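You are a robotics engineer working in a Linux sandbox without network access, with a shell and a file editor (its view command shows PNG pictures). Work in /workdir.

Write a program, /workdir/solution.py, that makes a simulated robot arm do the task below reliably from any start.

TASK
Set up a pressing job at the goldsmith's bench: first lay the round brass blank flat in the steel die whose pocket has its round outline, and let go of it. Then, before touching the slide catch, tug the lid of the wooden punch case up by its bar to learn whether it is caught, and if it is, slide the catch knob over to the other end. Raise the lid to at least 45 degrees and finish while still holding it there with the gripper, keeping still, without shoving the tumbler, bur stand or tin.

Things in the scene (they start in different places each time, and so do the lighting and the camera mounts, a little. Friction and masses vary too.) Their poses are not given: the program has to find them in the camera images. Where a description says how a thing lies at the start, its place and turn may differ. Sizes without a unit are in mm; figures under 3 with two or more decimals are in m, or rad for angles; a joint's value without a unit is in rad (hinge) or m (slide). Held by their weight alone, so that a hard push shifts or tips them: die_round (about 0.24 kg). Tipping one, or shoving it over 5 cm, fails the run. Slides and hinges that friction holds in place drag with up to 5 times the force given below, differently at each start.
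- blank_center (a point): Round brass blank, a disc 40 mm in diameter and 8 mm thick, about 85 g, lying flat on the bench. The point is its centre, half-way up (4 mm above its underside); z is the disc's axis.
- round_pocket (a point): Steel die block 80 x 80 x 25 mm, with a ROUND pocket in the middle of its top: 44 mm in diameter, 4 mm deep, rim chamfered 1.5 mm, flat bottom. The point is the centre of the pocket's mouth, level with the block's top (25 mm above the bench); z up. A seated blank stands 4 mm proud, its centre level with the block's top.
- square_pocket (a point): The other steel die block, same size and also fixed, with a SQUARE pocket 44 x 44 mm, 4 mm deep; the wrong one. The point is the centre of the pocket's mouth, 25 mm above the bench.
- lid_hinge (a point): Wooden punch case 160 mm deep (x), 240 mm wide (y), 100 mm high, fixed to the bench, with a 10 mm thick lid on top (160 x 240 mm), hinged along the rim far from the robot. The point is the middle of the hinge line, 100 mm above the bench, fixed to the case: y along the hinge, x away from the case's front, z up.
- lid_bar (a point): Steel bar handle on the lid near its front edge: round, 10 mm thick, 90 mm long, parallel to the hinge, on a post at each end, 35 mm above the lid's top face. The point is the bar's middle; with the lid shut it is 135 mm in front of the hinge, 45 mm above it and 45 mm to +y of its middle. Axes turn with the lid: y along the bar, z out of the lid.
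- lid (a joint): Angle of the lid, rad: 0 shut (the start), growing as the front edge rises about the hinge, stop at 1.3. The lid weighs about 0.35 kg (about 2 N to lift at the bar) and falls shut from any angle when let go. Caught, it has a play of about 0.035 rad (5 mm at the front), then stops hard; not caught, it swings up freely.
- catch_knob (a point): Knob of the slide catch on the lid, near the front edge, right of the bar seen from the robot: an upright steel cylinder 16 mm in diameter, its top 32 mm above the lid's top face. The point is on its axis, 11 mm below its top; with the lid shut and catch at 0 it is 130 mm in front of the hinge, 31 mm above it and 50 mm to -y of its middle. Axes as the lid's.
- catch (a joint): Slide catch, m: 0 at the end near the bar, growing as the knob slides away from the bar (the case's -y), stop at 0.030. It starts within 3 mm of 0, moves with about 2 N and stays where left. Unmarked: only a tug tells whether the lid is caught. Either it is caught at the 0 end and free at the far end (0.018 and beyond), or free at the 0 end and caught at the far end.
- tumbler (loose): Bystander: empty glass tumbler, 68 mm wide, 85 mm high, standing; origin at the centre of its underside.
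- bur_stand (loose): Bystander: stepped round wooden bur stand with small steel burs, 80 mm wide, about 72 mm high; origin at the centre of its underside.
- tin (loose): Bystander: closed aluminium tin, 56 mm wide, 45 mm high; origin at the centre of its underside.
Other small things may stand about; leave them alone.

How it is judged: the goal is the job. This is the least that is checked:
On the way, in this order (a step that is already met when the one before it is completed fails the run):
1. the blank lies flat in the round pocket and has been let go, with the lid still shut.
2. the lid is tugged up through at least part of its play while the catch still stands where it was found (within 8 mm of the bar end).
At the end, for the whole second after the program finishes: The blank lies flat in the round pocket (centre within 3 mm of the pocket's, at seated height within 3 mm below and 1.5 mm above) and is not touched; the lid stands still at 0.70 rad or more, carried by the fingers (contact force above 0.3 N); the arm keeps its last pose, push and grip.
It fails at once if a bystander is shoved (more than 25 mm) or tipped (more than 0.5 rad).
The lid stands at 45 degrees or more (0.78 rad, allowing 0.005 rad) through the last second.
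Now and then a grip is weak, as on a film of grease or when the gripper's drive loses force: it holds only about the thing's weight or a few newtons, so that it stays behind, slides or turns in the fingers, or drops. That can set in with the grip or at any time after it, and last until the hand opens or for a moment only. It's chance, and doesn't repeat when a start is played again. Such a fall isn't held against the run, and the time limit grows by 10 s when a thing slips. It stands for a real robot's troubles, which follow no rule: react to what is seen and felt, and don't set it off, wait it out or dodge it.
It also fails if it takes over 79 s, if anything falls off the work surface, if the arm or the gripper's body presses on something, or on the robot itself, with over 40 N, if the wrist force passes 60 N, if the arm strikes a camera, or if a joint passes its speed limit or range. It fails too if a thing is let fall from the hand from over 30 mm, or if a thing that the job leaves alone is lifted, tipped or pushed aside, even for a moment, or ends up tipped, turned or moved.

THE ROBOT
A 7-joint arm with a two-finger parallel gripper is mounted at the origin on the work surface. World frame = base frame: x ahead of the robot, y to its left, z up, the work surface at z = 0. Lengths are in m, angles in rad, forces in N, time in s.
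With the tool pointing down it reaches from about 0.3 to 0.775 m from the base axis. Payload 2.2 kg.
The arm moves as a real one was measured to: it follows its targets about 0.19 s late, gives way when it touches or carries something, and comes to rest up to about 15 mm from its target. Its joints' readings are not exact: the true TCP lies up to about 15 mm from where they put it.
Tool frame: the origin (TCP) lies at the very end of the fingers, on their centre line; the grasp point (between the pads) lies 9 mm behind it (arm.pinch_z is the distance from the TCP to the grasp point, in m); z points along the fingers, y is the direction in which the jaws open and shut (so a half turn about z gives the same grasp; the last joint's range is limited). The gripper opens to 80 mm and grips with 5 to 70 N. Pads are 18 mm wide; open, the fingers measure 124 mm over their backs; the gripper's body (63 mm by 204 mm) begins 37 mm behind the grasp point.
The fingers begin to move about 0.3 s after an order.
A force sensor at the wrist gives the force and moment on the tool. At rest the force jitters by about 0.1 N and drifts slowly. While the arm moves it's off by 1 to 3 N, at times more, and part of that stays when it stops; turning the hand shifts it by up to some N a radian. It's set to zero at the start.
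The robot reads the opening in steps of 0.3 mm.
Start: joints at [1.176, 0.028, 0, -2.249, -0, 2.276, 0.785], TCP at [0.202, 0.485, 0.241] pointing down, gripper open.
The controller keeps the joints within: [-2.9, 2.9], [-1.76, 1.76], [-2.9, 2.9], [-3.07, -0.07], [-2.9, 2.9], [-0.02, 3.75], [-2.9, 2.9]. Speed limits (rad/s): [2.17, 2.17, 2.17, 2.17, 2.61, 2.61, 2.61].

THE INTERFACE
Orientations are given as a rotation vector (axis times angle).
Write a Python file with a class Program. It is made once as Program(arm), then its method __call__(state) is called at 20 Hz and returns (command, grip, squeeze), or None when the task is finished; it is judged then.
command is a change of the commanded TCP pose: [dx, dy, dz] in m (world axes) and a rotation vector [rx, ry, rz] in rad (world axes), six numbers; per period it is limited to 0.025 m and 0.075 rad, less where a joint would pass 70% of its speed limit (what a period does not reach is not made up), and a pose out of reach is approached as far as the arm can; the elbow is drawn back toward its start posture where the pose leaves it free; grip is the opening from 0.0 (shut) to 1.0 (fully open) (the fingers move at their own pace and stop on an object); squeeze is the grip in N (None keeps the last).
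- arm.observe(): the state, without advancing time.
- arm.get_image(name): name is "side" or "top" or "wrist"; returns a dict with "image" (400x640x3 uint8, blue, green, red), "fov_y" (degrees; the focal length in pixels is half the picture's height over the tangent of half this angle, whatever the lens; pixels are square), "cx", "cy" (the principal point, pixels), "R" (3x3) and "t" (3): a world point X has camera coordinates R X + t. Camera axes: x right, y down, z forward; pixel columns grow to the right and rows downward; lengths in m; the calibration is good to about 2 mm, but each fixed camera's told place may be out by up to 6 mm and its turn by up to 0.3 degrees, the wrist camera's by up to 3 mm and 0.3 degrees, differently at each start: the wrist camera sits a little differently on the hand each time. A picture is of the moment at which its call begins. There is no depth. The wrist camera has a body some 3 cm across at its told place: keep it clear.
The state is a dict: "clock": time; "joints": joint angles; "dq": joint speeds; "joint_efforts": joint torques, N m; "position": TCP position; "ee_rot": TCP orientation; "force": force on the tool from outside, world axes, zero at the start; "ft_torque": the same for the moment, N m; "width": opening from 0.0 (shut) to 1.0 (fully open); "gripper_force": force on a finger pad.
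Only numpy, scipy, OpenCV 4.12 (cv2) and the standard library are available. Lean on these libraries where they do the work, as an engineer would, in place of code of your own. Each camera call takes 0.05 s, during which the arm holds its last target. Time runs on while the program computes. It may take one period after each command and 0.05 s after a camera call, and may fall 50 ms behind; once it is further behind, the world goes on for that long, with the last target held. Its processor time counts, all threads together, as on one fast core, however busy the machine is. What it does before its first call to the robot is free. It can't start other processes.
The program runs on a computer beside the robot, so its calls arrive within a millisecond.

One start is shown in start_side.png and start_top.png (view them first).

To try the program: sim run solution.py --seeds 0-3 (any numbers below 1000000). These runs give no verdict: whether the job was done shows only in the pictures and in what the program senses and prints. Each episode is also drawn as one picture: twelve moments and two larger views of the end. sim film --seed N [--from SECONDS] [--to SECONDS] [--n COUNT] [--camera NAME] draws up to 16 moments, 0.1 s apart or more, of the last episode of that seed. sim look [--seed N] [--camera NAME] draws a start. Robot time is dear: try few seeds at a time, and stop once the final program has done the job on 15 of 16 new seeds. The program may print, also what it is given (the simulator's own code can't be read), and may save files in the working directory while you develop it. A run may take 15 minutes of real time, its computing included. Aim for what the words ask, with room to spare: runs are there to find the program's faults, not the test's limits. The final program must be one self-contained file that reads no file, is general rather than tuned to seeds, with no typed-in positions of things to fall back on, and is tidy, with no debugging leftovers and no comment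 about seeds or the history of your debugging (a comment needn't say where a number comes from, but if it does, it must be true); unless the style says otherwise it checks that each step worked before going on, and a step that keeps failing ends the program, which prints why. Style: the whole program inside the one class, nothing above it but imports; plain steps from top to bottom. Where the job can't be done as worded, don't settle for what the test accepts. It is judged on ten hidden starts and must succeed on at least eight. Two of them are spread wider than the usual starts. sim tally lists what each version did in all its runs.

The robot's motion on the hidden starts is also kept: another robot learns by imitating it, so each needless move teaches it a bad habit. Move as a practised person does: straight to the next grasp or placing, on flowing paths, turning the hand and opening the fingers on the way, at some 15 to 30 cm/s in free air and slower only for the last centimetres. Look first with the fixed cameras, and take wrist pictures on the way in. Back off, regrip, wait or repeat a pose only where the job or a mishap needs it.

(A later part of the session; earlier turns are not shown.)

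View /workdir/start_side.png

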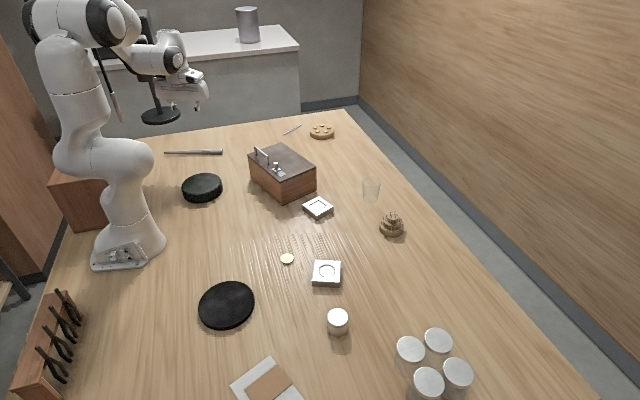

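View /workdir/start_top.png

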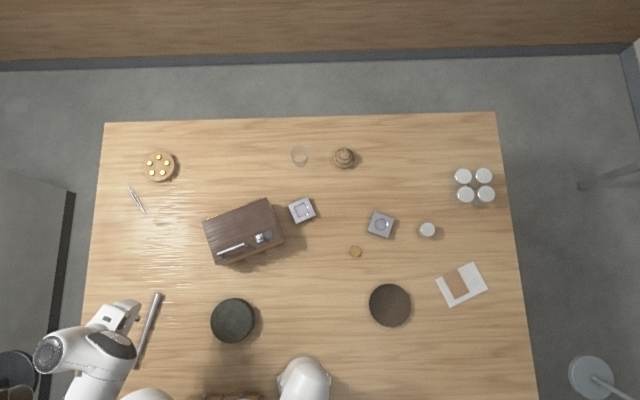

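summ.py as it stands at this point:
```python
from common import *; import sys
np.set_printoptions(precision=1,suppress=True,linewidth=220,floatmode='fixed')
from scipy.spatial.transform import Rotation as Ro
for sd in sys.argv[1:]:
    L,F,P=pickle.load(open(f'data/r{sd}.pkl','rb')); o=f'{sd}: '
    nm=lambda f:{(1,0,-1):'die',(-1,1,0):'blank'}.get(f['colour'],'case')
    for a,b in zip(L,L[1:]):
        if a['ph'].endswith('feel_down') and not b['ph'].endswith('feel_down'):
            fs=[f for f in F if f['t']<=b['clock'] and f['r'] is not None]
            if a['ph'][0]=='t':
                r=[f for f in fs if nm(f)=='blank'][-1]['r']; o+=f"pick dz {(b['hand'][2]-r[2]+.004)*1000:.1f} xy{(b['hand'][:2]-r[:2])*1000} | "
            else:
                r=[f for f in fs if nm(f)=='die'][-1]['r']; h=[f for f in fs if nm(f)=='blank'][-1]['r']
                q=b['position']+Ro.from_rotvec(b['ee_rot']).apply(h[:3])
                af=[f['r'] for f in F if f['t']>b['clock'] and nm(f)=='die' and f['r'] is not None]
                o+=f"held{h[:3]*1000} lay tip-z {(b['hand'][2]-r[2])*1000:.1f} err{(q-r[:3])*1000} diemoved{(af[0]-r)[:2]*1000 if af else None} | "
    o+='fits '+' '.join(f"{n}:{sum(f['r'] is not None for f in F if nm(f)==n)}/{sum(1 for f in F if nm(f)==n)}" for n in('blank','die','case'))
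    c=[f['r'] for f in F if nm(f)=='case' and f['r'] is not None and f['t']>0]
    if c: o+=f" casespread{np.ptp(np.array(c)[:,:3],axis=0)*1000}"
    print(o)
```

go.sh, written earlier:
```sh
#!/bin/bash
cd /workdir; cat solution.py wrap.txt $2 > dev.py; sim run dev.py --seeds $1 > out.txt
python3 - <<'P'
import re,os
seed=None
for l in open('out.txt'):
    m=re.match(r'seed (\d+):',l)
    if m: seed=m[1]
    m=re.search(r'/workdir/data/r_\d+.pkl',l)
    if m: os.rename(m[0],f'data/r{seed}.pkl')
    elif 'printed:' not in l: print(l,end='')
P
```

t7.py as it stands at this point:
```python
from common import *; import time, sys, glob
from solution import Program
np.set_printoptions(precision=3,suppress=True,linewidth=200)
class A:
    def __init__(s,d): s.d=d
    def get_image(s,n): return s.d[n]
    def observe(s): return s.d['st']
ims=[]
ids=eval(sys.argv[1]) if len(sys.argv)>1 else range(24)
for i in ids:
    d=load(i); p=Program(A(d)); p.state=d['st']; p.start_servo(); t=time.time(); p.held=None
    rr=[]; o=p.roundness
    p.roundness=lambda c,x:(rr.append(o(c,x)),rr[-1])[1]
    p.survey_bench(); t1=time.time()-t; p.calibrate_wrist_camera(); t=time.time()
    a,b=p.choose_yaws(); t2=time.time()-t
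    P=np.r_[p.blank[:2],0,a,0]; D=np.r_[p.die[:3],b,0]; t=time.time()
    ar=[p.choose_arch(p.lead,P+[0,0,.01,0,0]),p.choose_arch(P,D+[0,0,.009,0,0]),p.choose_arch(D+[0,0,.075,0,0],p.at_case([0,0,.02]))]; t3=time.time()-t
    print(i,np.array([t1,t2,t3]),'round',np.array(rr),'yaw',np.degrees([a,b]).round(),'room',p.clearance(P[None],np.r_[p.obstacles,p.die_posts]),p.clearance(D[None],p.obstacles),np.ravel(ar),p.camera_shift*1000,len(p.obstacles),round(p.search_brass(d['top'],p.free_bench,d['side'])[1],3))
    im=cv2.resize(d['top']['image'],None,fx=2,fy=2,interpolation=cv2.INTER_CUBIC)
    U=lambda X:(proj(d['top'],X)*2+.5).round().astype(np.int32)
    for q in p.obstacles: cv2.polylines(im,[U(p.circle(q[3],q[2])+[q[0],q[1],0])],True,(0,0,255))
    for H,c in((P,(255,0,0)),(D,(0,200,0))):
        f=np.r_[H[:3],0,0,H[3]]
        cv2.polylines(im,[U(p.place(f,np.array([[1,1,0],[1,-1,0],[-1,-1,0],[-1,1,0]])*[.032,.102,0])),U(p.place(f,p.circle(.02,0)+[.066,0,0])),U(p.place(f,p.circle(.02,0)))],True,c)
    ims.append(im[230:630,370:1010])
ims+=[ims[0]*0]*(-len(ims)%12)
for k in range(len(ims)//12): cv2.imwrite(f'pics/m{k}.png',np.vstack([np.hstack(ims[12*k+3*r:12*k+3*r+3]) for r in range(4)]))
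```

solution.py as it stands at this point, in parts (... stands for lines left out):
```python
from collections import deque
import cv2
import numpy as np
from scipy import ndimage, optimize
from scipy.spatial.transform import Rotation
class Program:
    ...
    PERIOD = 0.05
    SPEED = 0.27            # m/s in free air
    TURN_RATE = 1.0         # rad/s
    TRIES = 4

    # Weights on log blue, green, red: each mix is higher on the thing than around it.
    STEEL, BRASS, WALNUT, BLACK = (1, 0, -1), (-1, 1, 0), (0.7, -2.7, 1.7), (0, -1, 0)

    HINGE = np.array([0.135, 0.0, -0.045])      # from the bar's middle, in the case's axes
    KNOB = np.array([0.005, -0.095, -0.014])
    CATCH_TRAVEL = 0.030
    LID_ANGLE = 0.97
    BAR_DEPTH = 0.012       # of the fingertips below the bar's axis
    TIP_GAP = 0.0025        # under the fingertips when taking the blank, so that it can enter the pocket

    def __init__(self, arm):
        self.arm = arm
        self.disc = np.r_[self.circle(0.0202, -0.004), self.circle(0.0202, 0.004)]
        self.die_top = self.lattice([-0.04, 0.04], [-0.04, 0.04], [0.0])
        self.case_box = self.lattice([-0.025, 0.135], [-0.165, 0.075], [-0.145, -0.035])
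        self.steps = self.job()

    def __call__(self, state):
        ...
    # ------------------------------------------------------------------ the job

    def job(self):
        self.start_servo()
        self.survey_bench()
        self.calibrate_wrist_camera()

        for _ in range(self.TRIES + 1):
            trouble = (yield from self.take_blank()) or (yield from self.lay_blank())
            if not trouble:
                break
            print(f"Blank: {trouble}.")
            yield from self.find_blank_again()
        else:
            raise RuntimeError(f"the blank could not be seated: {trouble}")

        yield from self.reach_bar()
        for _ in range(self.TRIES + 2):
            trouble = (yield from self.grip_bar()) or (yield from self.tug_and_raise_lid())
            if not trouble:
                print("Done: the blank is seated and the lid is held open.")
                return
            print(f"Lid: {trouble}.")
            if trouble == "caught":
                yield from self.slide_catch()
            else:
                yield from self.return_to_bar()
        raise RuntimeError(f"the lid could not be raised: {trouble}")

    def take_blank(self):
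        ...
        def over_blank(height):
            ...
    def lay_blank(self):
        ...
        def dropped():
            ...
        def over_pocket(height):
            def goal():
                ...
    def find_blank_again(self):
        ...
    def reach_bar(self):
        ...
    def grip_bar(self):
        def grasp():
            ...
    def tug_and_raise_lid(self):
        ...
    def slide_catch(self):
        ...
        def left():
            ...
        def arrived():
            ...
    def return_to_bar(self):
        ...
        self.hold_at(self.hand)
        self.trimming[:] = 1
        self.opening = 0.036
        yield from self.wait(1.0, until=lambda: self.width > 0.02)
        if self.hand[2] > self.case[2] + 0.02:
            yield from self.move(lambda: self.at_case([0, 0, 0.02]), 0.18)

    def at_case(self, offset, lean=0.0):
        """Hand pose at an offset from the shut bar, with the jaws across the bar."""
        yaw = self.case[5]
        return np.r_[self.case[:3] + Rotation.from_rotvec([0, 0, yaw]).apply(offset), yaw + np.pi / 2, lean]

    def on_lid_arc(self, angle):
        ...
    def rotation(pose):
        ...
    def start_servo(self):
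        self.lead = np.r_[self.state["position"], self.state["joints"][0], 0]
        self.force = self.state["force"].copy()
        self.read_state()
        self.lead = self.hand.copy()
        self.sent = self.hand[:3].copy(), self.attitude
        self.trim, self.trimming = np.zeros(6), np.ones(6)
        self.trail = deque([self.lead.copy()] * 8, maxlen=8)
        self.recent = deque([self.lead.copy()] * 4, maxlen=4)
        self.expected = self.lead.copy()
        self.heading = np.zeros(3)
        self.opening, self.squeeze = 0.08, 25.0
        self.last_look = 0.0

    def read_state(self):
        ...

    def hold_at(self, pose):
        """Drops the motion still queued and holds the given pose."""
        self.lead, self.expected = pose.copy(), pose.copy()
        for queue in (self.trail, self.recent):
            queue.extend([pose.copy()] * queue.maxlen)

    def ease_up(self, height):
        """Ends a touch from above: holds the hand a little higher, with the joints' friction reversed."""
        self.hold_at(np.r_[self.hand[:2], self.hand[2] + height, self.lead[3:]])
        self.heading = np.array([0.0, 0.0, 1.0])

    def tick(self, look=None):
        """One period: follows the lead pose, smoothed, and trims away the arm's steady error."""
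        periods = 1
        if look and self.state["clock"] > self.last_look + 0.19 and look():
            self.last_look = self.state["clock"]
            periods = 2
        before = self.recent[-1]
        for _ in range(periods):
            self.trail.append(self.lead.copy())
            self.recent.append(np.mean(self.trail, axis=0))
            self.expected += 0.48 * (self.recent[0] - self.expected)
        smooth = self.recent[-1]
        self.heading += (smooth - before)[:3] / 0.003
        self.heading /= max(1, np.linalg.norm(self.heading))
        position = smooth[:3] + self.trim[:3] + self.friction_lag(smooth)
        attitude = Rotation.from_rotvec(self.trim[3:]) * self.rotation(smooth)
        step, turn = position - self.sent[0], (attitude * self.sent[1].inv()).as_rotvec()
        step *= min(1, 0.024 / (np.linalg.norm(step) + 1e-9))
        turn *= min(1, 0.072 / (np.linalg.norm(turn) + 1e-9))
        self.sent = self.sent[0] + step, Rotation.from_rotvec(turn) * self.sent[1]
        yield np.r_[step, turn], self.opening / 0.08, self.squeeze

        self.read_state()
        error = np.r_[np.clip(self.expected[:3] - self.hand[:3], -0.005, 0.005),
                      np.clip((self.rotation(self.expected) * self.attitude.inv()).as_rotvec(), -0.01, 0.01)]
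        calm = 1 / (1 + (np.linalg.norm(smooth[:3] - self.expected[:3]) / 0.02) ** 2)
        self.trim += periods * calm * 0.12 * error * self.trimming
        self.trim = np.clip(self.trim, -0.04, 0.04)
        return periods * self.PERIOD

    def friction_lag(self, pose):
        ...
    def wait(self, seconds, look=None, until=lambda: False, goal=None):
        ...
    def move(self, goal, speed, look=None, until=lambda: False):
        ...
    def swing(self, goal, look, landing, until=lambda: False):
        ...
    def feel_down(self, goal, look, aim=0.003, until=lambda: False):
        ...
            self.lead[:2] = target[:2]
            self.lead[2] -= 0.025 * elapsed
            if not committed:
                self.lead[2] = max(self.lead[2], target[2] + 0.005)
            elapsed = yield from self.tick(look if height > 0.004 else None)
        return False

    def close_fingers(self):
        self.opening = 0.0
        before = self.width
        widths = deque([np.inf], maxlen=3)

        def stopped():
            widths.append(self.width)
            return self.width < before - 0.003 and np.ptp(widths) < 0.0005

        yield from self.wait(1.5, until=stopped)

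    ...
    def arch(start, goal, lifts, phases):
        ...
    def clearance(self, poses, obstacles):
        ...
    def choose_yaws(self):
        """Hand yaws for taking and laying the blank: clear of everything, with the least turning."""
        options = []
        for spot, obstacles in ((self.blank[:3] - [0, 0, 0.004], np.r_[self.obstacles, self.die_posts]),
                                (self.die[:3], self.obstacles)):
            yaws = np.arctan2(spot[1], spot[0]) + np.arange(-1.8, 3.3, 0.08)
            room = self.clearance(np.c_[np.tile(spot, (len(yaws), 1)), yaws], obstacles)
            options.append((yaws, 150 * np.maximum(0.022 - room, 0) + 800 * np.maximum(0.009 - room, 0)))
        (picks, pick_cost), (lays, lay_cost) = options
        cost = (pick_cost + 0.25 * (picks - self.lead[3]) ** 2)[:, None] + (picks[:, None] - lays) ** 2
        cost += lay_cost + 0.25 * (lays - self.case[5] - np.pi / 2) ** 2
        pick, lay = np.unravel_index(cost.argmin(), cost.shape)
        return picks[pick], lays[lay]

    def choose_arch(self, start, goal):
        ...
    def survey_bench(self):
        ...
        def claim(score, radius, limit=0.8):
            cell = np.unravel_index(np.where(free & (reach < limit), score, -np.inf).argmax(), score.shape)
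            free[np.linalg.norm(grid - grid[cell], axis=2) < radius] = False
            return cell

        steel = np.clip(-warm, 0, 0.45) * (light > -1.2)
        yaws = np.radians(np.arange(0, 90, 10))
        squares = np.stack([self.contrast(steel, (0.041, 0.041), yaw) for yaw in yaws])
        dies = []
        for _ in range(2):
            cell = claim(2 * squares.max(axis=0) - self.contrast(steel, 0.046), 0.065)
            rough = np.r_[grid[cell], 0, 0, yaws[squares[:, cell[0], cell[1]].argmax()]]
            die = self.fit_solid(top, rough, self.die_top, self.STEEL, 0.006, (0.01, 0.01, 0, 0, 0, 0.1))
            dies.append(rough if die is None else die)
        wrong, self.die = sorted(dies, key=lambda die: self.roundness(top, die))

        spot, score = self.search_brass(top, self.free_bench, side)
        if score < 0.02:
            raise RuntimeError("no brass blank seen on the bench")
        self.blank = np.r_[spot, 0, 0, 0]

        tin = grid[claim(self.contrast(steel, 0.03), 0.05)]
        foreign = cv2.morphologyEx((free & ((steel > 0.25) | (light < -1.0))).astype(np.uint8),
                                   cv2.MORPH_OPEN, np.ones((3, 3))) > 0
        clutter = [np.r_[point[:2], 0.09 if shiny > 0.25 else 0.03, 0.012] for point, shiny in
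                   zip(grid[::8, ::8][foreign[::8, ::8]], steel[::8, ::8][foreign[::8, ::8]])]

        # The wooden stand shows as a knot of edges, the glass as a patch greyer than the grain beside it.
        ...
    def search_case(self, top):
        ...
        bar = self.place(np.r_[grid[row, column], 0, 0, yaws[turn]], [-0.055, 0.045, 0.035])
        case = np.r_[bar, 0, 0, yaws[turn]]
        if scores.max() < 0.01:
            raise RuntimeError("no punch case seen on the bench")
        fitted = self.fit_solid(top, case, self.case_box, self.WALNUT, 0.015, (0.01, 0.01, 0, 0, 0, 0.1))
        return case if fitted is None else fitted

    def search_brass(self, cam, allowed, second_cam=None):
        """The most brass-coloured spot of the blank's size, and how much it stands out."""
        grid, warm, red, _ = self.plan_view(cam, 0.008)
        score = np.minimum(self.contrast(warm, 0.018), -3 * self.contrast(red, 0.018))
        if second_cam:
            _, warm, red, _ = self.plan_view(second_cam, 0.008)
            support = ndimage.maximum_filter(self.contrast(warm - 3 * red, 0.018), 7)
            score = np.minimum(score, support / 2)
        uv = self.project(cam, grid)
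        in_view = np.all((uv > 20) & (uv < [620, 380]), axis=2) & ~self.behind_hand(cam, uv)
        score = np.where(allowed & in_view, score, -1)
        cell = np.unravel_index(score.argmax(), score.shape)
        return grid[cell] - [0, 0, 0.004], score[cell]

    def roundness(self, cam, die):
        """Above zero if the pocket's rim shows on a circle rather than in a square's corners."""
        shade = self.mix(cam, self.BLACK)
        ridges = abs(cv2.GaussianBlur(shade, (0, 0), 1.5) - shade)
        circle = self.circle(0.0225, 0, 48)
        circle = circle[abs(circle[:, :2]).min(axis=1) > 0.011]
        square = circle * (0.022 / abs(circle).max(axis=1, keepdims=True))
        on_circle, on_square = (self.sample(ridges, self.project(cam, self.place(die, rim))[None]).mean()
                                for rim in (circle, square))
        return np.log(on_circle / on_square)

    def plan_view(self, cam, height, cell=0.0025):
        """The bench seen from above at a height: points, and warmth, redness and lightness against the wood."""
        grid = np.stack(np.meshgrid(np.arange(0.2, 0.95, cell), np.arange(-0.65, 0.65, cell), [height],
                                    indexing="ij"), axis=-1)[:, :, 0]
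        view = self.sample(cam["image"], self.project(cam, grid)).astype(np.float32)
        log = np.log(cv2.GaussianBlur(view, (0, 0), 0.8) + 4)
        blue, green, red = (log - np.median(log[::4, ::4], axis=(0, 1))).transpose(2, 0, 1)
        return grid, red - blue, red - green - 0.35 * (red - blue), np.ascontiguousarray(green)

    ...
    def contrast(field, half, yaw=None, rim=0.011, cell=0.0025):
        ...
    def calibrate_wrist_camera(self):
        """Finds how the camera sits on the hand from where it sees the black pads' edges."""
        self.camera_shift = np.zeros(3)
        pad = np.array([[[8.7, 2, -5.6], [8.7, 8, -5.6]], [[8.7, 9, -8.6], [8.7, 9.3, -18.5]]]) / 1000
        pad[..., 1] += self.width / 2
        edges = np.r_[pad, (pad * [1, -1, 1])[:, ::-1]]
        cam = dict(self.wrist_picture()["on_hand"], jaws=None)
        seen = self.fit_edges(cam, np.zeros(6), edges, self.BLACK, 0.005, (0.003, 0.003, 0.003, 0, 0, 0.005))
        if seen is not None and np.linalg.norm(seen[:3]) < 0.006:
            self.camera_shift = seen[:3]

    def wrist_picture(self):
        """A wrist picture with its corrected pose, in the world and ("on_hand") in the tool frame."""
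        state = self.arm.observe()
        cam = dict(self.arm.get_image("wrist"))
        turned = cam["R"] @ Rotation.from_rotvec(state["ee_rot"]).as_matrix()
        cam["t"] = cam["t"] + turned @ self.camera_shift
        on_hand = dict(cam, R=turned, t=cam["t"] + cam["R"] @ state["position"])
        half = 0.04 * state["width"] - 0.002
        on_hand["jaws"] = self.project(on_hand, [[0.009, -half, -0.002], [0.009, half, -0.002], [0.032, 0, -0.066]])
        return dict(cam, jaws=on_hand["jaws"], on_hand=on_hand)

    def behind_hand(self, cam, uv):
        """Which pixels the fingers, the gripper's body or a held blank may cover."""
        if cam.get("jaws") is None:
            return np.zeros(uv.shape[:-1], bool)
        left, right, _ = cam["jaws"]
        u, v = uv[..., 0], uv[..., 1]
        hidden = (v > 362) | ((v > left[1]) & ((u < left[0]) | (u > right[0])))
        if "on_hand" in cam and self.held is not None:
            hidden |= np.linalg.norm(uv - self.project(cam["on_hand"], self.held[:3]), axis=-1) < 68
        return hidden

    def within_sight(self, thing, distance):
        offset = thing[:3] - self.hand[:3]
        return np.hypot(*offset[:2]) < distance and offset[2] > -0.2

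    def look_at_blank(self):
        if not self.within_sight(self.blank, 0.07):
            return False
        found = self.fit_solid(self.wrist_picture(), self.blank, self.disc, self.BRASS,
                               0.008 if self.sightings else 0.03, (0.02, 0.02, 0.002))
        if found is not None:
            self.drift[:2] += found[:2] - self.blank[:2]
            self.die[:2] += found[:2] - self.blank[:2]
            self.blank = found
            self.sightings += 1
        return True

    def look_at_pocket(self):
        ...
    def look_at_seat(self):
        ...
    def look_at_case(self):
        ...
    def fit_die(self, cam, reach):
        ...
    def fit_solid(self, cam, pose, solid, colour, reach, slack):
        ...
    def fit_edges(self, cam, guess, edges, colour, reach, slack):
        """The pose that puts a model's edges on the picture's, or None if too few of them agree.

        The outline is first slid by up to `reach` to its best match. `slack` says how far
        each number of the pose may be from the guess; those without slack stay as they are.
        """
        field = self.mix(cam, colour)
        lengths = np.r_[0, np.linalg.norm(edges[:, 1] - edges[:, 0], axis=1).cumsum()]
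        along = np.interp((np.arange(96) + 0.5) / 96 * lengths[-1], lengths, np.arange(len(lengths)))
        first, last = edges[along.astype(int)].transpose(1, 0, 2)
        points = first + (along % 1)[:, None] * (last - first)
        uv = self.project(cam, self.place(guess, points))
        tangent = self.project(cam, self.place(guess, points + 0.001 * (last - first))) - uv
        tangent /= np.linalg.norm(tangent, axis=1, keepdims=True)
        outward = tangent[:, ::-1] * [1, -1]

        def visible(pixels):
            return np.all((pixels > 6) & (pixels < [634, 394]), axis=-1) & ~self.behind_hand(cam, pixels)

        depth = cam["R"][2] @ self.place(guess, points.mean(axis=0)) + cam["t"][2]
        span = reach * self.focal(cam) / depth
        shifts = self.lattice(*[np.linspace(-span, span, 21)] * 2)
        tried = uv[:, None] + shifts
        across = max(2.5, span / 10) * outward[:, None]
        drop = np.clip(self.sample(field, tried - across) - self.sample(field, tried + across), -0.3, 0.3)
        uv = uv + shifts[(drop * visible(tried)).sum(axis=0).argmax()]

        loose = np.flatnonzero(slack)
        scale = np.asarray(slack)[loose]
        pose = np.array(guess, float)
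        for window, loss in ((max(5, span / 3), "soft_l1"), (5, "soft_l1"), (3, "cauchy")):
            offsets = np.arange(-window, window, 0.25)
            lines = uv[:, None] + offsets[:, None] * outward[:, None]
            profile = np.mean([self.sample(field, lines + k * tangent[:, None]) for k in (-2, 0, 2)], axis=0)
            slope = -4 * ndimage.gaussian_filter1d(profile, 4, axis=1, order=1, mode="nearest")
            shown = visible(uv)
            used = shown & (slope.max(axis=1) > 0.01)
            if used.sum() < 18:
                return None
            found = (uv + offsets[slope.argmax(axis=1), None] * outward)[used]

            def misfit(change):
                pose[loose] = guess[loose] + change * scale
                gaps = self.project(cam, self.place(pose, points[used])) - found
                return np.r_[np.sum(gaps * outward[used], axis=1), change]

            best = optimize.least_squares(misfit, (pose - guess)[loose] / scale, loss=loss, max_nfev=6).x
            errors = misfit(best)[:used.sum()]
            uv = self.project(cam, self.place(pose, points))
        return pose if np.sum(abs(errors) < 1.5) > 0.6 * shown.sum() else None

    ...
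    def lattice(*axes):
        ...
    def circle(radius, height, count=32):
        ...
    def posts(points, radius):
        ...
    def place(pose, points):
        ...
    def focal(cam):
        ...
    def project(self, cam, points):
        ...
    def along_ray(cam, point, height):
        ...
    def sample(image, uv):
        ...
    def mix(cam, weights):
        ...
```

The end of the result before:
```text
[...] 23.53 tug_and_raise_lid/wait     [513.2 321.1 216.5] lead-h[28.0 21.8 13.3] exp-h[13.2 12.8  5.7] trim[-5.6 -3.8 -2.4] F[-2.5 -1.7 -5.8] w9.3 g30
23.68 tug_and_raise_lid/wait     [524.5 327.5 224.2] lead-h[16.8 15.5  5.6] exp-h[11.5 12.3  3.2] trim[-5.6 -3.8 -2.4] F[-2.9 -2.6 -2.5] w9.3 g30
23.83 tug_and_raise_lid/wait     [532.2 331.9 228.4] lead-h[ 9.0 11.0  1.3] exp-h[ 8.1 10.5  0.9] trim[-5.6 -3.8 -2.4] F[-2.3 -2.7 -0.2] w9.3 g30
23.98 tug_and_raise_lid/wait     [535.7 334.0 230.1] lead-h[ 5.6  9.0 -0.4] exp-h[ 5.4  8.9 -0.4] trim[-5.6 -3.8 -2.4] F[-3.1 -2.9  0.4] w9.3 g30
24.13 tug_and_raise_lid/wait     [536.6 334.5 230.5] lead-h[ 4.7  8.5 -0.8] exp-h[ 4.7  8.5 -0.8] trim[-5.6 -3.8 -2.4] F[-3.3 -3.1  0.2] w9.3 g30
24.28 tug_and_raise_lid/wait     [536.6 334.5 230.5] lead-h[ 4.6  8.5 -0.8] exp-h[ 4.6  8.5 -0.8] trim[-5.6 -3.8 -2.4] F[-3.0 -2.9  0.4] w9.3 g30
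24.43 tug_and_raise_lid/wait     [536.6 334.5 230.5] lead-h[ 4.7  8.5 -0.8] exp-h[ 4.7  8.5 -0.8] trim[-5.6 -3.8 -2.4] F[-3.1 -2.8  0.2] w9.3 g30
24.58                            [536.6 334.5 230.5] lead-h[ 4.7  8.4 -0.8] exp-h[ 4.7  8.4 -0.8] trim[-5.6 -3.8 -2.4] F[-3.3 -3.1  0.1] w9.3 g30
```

```bash
cd /workdir; python3 - <<'E'
s=open('solution.py').read()
def R(a,b):
    global s
    assert s.count(a)==1,(s.count(a),a)
    s=s.replace(a,b)
def B(a,b,new):
    global s
    i=s.index(a); j=s.index(b,i); s=s[:i]+new+s[j:]
B("        for _ in range(self.TRIES + 1):","    def at_case",'''        for _ in range(self.TRIES):
            trouble = (yield from self.take_blank()) or (yield from self.lay_blank())
            if not trouble:
                break
            print(f"Blank: {trouble}.")
            yield from self.find_blank_again()
            if self.seated():
                break
        else:
            raise RuntimeError(f"the blank could not be seated: {trouble}")

        yield from self.reach_bar()
        for _ in range(self.TRIES + 1):
            trouble = (yield from self.grip_bar()) or (yield from self.tug_and_raise_lid())
            if not trouble:
                print("Done: the blank is seated and the lid is held open.")
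                return
            print(f"Lid: {trouble}.")
            if trouble == "caught":
                yield from self.slide_catch()
            else:
                yield from self.return_to_bar()
        raise RuntimeError(f"the lid could not be raised: {trouble}")

    def take_blank(self):
        """Comes down on the blank until the fingertips feel what it lies on, then grips it."""
        pick_yaw, self.lay_yaw = self.choose_yaws()
        self.opening = self.BLANK_OPENING
        self.sightings = 0

        def over_blank(height):
            return lambda: np.r_[self.blank[:2], self.blank[2] - 0.004 + height, pick_yaw, 0]

        if not (yield from self.swing(over_blank(0.025), self.look_at_blank)):
            return "the hand was stopped on its way"
        if self.surveyed_blank is not None:
            yield from self.wait(0.5, self.look_at_blank, until=lambda: self.sightings)
            if not self.sightings:
                return "not seen under the hand"
            self.drift = self.blank[:3] - self.surveyed_blank
            self.die[:3] += self.drift
            self.surveyed_blank = None
        yield from self.feel_down(over_blank(0), self.look_at_blank, aim=0.003, force=2.5)

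        # The touch gives the underside's height, unless the fingers met a rim above it or nothing at all.
        underside = self.blank[2] - 0.004
        if abs(self.hand[2] - underside) < 0.003:
            underside = self.hand[2]
        self.ease_up(max(underside + self.TIP_GAP - self.hand[2], 0.0005), heading=1.0)
        yield from self.wait(0.1)
        yield from self.close_fingers()
        if abs(self.width - 0.040) > 0.003:
            return "missed by the fingers"
        ahead = self.attitude.inv().apply(self.blank[:3] - self.hand[:3])[0]
        self.held = np.array([ahead, 0, self.hand[2] - underside - 0.004, 0, 0, 0])
        return None

    def lay_blank(self):
        """Carries the blank to the pocket, lowers it in, lets go and checks it on the way up."""
        self.sightings = 0

        def dropped():
            return self.width < 0.034

        def over_pocket(height):
            return lambda: np.r_[self.die[:3] + [0, 0, 0.004 + height] - self.attitude.apply(self.held[:3]),
                                 self.lay_yaw, 0]

        if (yield from self.swing(over_pocket(0.025), self.look_at_pocket, until=dropped)):
            yield from self.wait(0.5, self.look_at_pocket, until=lambda: self.sightings)
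            if not self.sightings:
                raise RuntimeError("the round die is not where the fixed cameras showed it")
            yield from self.feel_down(over_pocket(0), self.look_at_pocket, aim=0.0018, force=3.0, until=dropped)
        if dropped():
            return "slipped out of the fingers"

        self.ease_up(0.0015, heading=0.0)
        yield from self.wait(0.1)
        yield from self.open_fingers(self.BLANK_OPENING, clear=0.045)
        self.held = None
        self.seat_errors = []
        above = self.lead + [0, 0, 0.075, 0, 0]
        yield from self.move(lambda: above, 0.15, self.look_at_seat)
        yield from self.wait(0.6, self.look_at_seat, until=lambda: len(self.seat_errors) >= 2)
        return None if self.seated() else "not seated in the pocket"

    def seated(self):
        return bool(self.seat_errors) and np.median(self.seat_errors) < 0.0028

    def find_blank_again(self):
        """Rises to look around for a blank that is not where it should be."""
        self.held = None
        self.seat_errors = []
        self.hold_at(self.hand)
        self.opening = self.BLANK_OPENING
        for height in (0.12, 0.28):
            view = np.r_[self.lead[:2], max(height, self.lead[2]), self.lead[3:]]
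            yield from self.move(lambda: view, 0.22)
            yield from self.wait(0.6)
            cam = self.wrist_picture()
            spot, score = self.search_brass(cam)
            if score > 0.035:
                guess = np.r_[spot, 0, 0, 0]
                found = self.fit_solid(cam, guess, self.disc, self.BRASS, 0.01, (0.02, 0.02, 0.02))
                self.blank = guess if found is None else found
                if np.linalg.norm(self.blank[:2] - self.die[:2]) < 0.015:
                    yield from self.wait(0.5, self.look_at_seat)
                return
        spot, score = self.search_brass(self.arm.get_image("top"), self.arm.get_image("side"))
        if score < 0.025:
            raise RuntimeError("the blank is nowhere to be seen")
        self.blank = np.r_[spot + self.drift, 0, 0, 0]

    def reach_bar(self):
        self.sightings = 0
        self.case[:3] += self.drift
        if not (yield from self.swing(lambda: self.at_case([0, 0, 0.025]), self.look_at_case)):
            raise RuntimeError("the hand was stopped on its way to the bar")
        yield from self.wait(0.6, self.look_at_case, until=lambda: self.sightings)
        if not self.sightings:
            raise RuntimeError("the case is not where the fixed cameras showed it")

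    def grip_bar(self):
        def grasp():
            return self.at_case([0, 0, -self.BAR_DEPTH])

        self.opening = self.BAR_OPENING
        yield from self.move(grasp, 0.12, self.look_at_case)
        yield from self.wait(1.5, self.look_at_case, lambda: self.distance_to(grasp()) < 0.01, grasp)
        self.unloaded = self.force.copy()
        yield from self.close_fingers()
        return None if abs(self.width - 0.010) < 0.003 else "bar missed by the fingers"

    def tug_and_raise_lid(self):
        """Pulls the bar along its arc: slowly through the play, then on up if nothing stops it."""
        shut = self.hand[2]
        angle = 0.03
        self.touching = True
        while angle < self.LID_ANGLE:
            rise, pull = self.hand[2] - shut, self.unloaded[2] - self.force[2]
            if self.width < 0.006:
                return "bar slipped out of the fingers"
            if (pull > 12 and rise < 0.011) or (pull > 20 and rise < 0.03):
                return "caught"
            angle = min(angle + (0.28 if rise < 0.009 else 1.0) * self.PERIOD, self.LID_ANGLE)
            self.lead = self.on_lid_arc(angle)
            yield from self.tick()
        yield from self.wait(1.3, until=lambda: self.width < 0.006)
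        if self.width < 0.006:
            return "bar slipped out of the fingers"
        if self.distance_to(self.on_lid_arc(self.LID_ANGLE)) > 0.022:
            raise RuntimeError("the lid did not come up far enough")
        return None

    def slide_catch(self):
        """Lets the lid down, runs the open fingers off the bar's end and pushes the knob to its far stop."""
        self.hold_at(self.hand)
        self.lead = self.on_lid_arc(0)
        yield from self.open_fingers(self.BAR_OPENING, clear=0.013)
        self.touching = False
        at_knob = self.KNOB + [0, 0.008 + 0.009, -0.004]      # its radius and half a pad before it
        before = self.at_case(at_knob + [0, 0.008, 0])
        yield from self.move(lambda: before, 0.16)
        yield from self.wait(1.5, until=lambda: self.distance_to(before) < 0.02)
        self.opening = 0.006
        yield from self.wait(1.0, until=lambda: self.width < 0.03)

        along = Rotation.from_rotvec([0, 0, self.case[5]]).apply([0, -1, 0])
        stop = self.at_case(at_knob - [0, self.CATCH_TRAVEL, 0])
        beyond = stop + np.r_[0.07 * along, 0, 0]
        unloaded = self.force.copy()
        left = deque([self.CATCH_TRAVEL], maxlen=4)

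        def arrived():
            left.append((stop - self.hand)[:3] @ along)
            stalled = left[-1] < 0.006 and np.ptp(left) < 0.0006
            return stalled or left[-1] < -0.005 or (unloaded - self.force) @ along > 22

        self.touching = True
        yield from self.move(lambda: beyond, 0.055, until=arrived)
        if left[-1] > 0.008:
            self.hold_at(self.hand)
            yield from self.tick()
            raise RuntimeError("the catch stuck short of its far end")
        self.hold_at(self.hand)
        self.touching = False
        self.opening = self.BAR_OPENING
        yield from self.move(lambda: before, 0.12)
        yield from self.open_fingers(self.BAR_OPENING, clear=0.012)

    def return_to_bar(self):
        """After a slip the lid has fallen shut: comes back over the bar from wherever the hand is."""
        self.hold_at(self.hand)
        self.touching = False
        yield from self.open_fingers(self.BAR_OPENING, clear=0.02)
        if self.hand[2] > self.case[2] + 0.025:
            yield from self.move(lambda: self.at_case([0, 0, 0.025]), 0.18)

''')
R("    TRIES = 4\n","    TRIES = 5\n    SQUEEZE = 25.0          # N\n    BLANK_OPENING, BAR_OPENING = 0.058, 0.036\n")
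R("LID_ANGLE = 0.97","LID_ANGLE = 1.0")
R("self.trim, self.trimming = np.zeros(6), np.ones(6)","self.trim, self.error = np.zeros(6), np.zeros(6)\n        self.touching = False")
R("self.opening, self.squeeze = 0.08, 25.0","self.opening = 0.08")
R("self.opening / 0.08, self.squeeze","self.opening / 0.08, self.SQUEEZE")
B("    def ease_up","    def tick",'''    def ease_up(self, height, heading):
        """Ends a touch from above by holding the hand a little higher."""
        self.hold_at(np.r_[self.hand[:2], self.hand[2] + height, self.lead[3:]])
        self.heading = np.array([0.0, 0.0, heading])

    def distance_to(self, pose):
        return np.linalg.norm(self.hand[:3] - pose[:3])

''')
R("smooth[:3] + self.trim[:3] + self.friction_lag(smooth)","smooth[:3] + self.trim[:3] + 0.5 * self.error[:3] + self.friction_lag(smooth)")
B("        self.trim += periods","        return periods","""        self.error = calm * error * np.repeat([not self.touching, True], 3)
        self.trim = np.clip(self.trim + 0.11 * periods * self.error, -0.04, 0.04)
""")
B("    def swing","    def close_fingers",'''    def swing(self, goal, look, until=lambda: False):
        """Leads the hand over a clear arch to a goal that the pictures keep refining; False if cut short."""
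        start, unloaded = self.lead.copy(), self.force.copy()
        lifts = self.choose_arch(start, goal())
        phases = np.linspace(0, 1, 80)
        path = self.arch(start, goal(), lifts, phases)
        legs = np.linalg.norm(np.diff(path[:, :3], axis=0), axis=1)
        speed = np.minimum(self.SPEED, 0.09 + 1.8 * (legs.sum() - legs.cumsum()))
        times = np.r_[0, np.maximum(legs / speed, abs(np.diff(path[:, 3])) / self.TURN_RATE).cumsum()]
        time, elapsed = 0.0, self.PERIOD
        while time < times[-1]:
            if until() or np.linalg.norm(self.force - unloaded) > 15:
                return False
            time += elapsed
            self.lead = self.arch(start, goal(), lifts, np.interp([time], times, phases))[0]
            elapsed = yield from self.tick(look)
        return True

    def feel_down(self, goal, look, aim, force, until=lambda: False):
        """Sinks on a goal, ever slower and pausing above it if off centre, until something pushes back."""
        at_start = self.force[2]
        unloaded = deque([at_start], maxlen=8)
        patience, elapsed, committed = 2.5, self.PERIOD, False
        while not until():
            target = goal()
            height = self.hand[2] - target[2]
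            if height > 0.005:
                unloaded.append(self.force[2])
            touched = height < 0.004 and self.force[2] - np.median(unloaded) > force
            if touched or self.force[2] - at_start > 14 or height < -0.008 or self.lead[2] < target[2] - 0.04:
                return
            patience -= elapsed
            centred = np.linalg.norm(self.hand[:2] - target[:2]) < aim
            committed |= (centred and height < 0.016) or patience < 0
            self.lead[:2] = target[:2]
            self.lead[2] -= np.clip(2.5 * (self.lead[2] - target[2]), 0.024, 0.07) * elapsed
            if not committed:
                self.lead[2] = max(self.lead[2], target[2] + 0.003)
            elapsed = yield from self.tick(look if height > 0.004 else None)

    def open_fingers(self, opening, clear):
        self.opening = opening
        yield from self.wait(1.5, until=lambda: self.width > clear)
        if self.width <= clear:
            raise RuntimeError("the fingers do not open")

''')
R("""            self.drift[:2] += found[:2] - self.blank[:2]
            self.die[:2] += found[:2] - self.blank[:2]
""","")
R("""            room = self.clearance(np.c_[np.tile(spot, (len(yaws), 1)), yaws], obstacles)
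""","""            higher = obstacles[obstacles[:, 2] + self.drift[2] > spot[2] + 0.01]
            room = self.clearance(np.c_[np.tile(spot, (len(yaws), 1)), yaws], higher)
""")
R("self.search_brass(top, self.free_bench, side)","self.search_brass(top, side)")
R("""        self.blank = np.r_[spot, 0, 0, 0]

        tin""","""        self.blank, self.surveyed_blank = np.r_[spot, 0, 0, 0], spot

        tin""")
R("        self.steps = self.job()","        self.held = None        # the blank's pose in the tool frame while it is carried\n        self.steps = self.job()")
B("    def search_brass","    def roundness",'''    def search_brass(self, cam, second_cam=None):
        """The most brass-coloured spot of the blank's size, and how much it stands out."""
        grid, warm, red, _ = self.plan_view(cam, 0.008)
        shown = self.visible(cam, self.project(cam, grid))
        coloured = shown & (warm > -0.2)
        score = np.minimum(self.contrast(warm * coloured, 0.018), -3 * self.contrast(red * coloured, 0.018))
        if second_cam:
            _, warm, red, _ = self.plan_view(second_cam, 0.008)
            support = ndimage.maximum_filter(self.contrast(warm - 3 * red, 0.018), 7)
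            score = np.minimum(score, support / 2)
        score = np.where(self.free_bench & shown, score, -1)
        cell = np.unravel_index(score.argmax(), score.shape)
        return grid[cell] - [0, 0, 0.004], score[cell]

''')
R("""        view = self.sample(cam["image"], self.project(cam, grid)).astype(np.float32)
        log = np.log(cv2.GaussianBlur(view, (0, 0), 0.8) + 4)
        blue, green, red = (log - np.median(log[::4, ::4], axis=(0, 1))).transpose(2, 0, 1)
""","""        uv = self.project(cam, grid)
        log = np.log(cv2.GaussianBlur(self.sample(cam["image"], uv).astype(np.float32), (0, 0), 0.8) + 4)
        wood = np.median(log[::4, ::4][self.visible(cam, uv[::4, ::4])], axis=0)
        blue, green, red = (log - wood).transpose(2, 0, 1)
""")
B("    def behind_hand","    def within_sight",'''    def visible(self, cam, uv):
        """Which pixels are in the picture and clear of the fingers, the gripper's body and a held blank."""
        u, v = uv[..., 0], uv[..., 1]
        shown = (u > 6) & (u < 634) & (v > 6) & (v < 394)
        if "jaws" in cam:
            left, right = cam["jaws"]
            shown &= (v < 362) & ((v < left[1]) | ((u > left[0]) & (u < right[0])))
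        if "on_hand" in cam and self.held is not None:
            shown &= np.linalg.norm(uv - self.project(cam["on_hand"], self.held[:3]), axis=-1) > 68
        return shown

''')
R("""        cam = dict(self.wrist_picture()["on_hand"], jaws=None)
""","""        cam = self.wrist_picture()["on_hand"]
        del cam["jaws"]
""")
R(", [0.032, 0, -0.066]])","])")
R("""        def visible(pixels):
            return np.all((pixels > 6) & (pixels < [634, 394]), axis=-1) & ~self.behind_hand(cam, pixels)

""","")
R("drop * visible(tried)","drop * self.visible(cam, tried)")
R("shown = visible(uv)","shown = self.visible(cam, uv)")
open('solution.py','w').write(s)
E
sed -i "s/p.search_brass(d\['top'\],p.free_bench,d\['side'\])/p.search_brass(d['top'],d['side'])/" t7.py
./go.sh 7-10; python3 summ.py 7 8 9 10
```

```text
seed 7: ran (18.47 s, 0.27 s of it while the program computed)
  peaks (forces smoothed over 0.04 s; joint_speed as a share of its limit): {'wrist_N': 11.97, 'joint_speed': 0.34}
    Done: the blank is seated and the lid is held open.
    seat [2.4 1.5]
seed 8: ran (23.07 s, 0.27 s of it while the program computed)
  peaks (forces smoothed over 0.04 s; joint_speed as a share of its limit): {'wrist_N': 14.92, 'joint_speed': 0.68}
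    Lid: caught.
    Done: the blank is seated and the lid is held open.
    seat [1.6 0.3]
seed 9: ran (22.77 s, 0.27 s of it while the program computed)
  peaks (forces smoothed over 0.04 s; joint_speed as a share of its limit): {'wrist_N': 18.23, 'joint_speed': 0.39}
    Lid: caught.
    Done: the blank is seated and the lid is held open.
    seat [1.2 0.8]
seed 10: ran (16.57 s, 0.27 s of it while the program computed)
  peaks (forces smoothed over 0.04 s; joint_speed as a share of its limit): {'wrist_N': 14.36, 'joint_speed': 0.58}
    Done: the blank is seated and the lid is held open.
    seat [1.7 2.1]
seed 7 drawn, picture: /workdir/pics/film_37_7.png
seed 8 drawn, picture: /workdir/pics/film_37_8.png
seed 9 drawn, picture: /workdir/pics/film_37_9.png
seed 10 drawn, picture: /workdir/pics/film_37_10.png
4 run
7: pick dz 3.3 xy[-0.8  1.4] | held[ 1.6  0.2 -0.9] lay tip-z -1.0 err[-0.1 -0.2 -0.1] diemoved[0.3 0.3] | fits blank:16/16 die:11/11 case:6/6 casespread[1.8 4.4 2.6]
8: pick dz 1.5 xy[0.0 1.0] | held[-0.5  0.1 -1.6] lay tip-z 1.2 err[ 0.4 -0.7  2.9] diemoved[1.3 0.2] | fits blank:11/14 die:10/10 case:6/6 casespread[2.0 3.0 2.9]
9: pick dz 1.1 xy[-0.3  0.9] | held[-0.5 -0.3 -1.6] lay tip-z 1.0 err[ 0.5 -0.6  2.5] diemoved[0.8 0.0] | fits blank:15/16 die:11/11 case:6/6 casespread[1.6 3.0 1.2]
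10: pick dz 1.5 xy[-0.3  0.3] | held[ 1.2 -0.0 -1.6] lay tip-z 1.3 err[-0.9 -0.3  2.9] diemoved[0.5 0.1] | fits blank:14/15 die:10/10 case:5/5 casespread[0.6 3.1 2.2]
```

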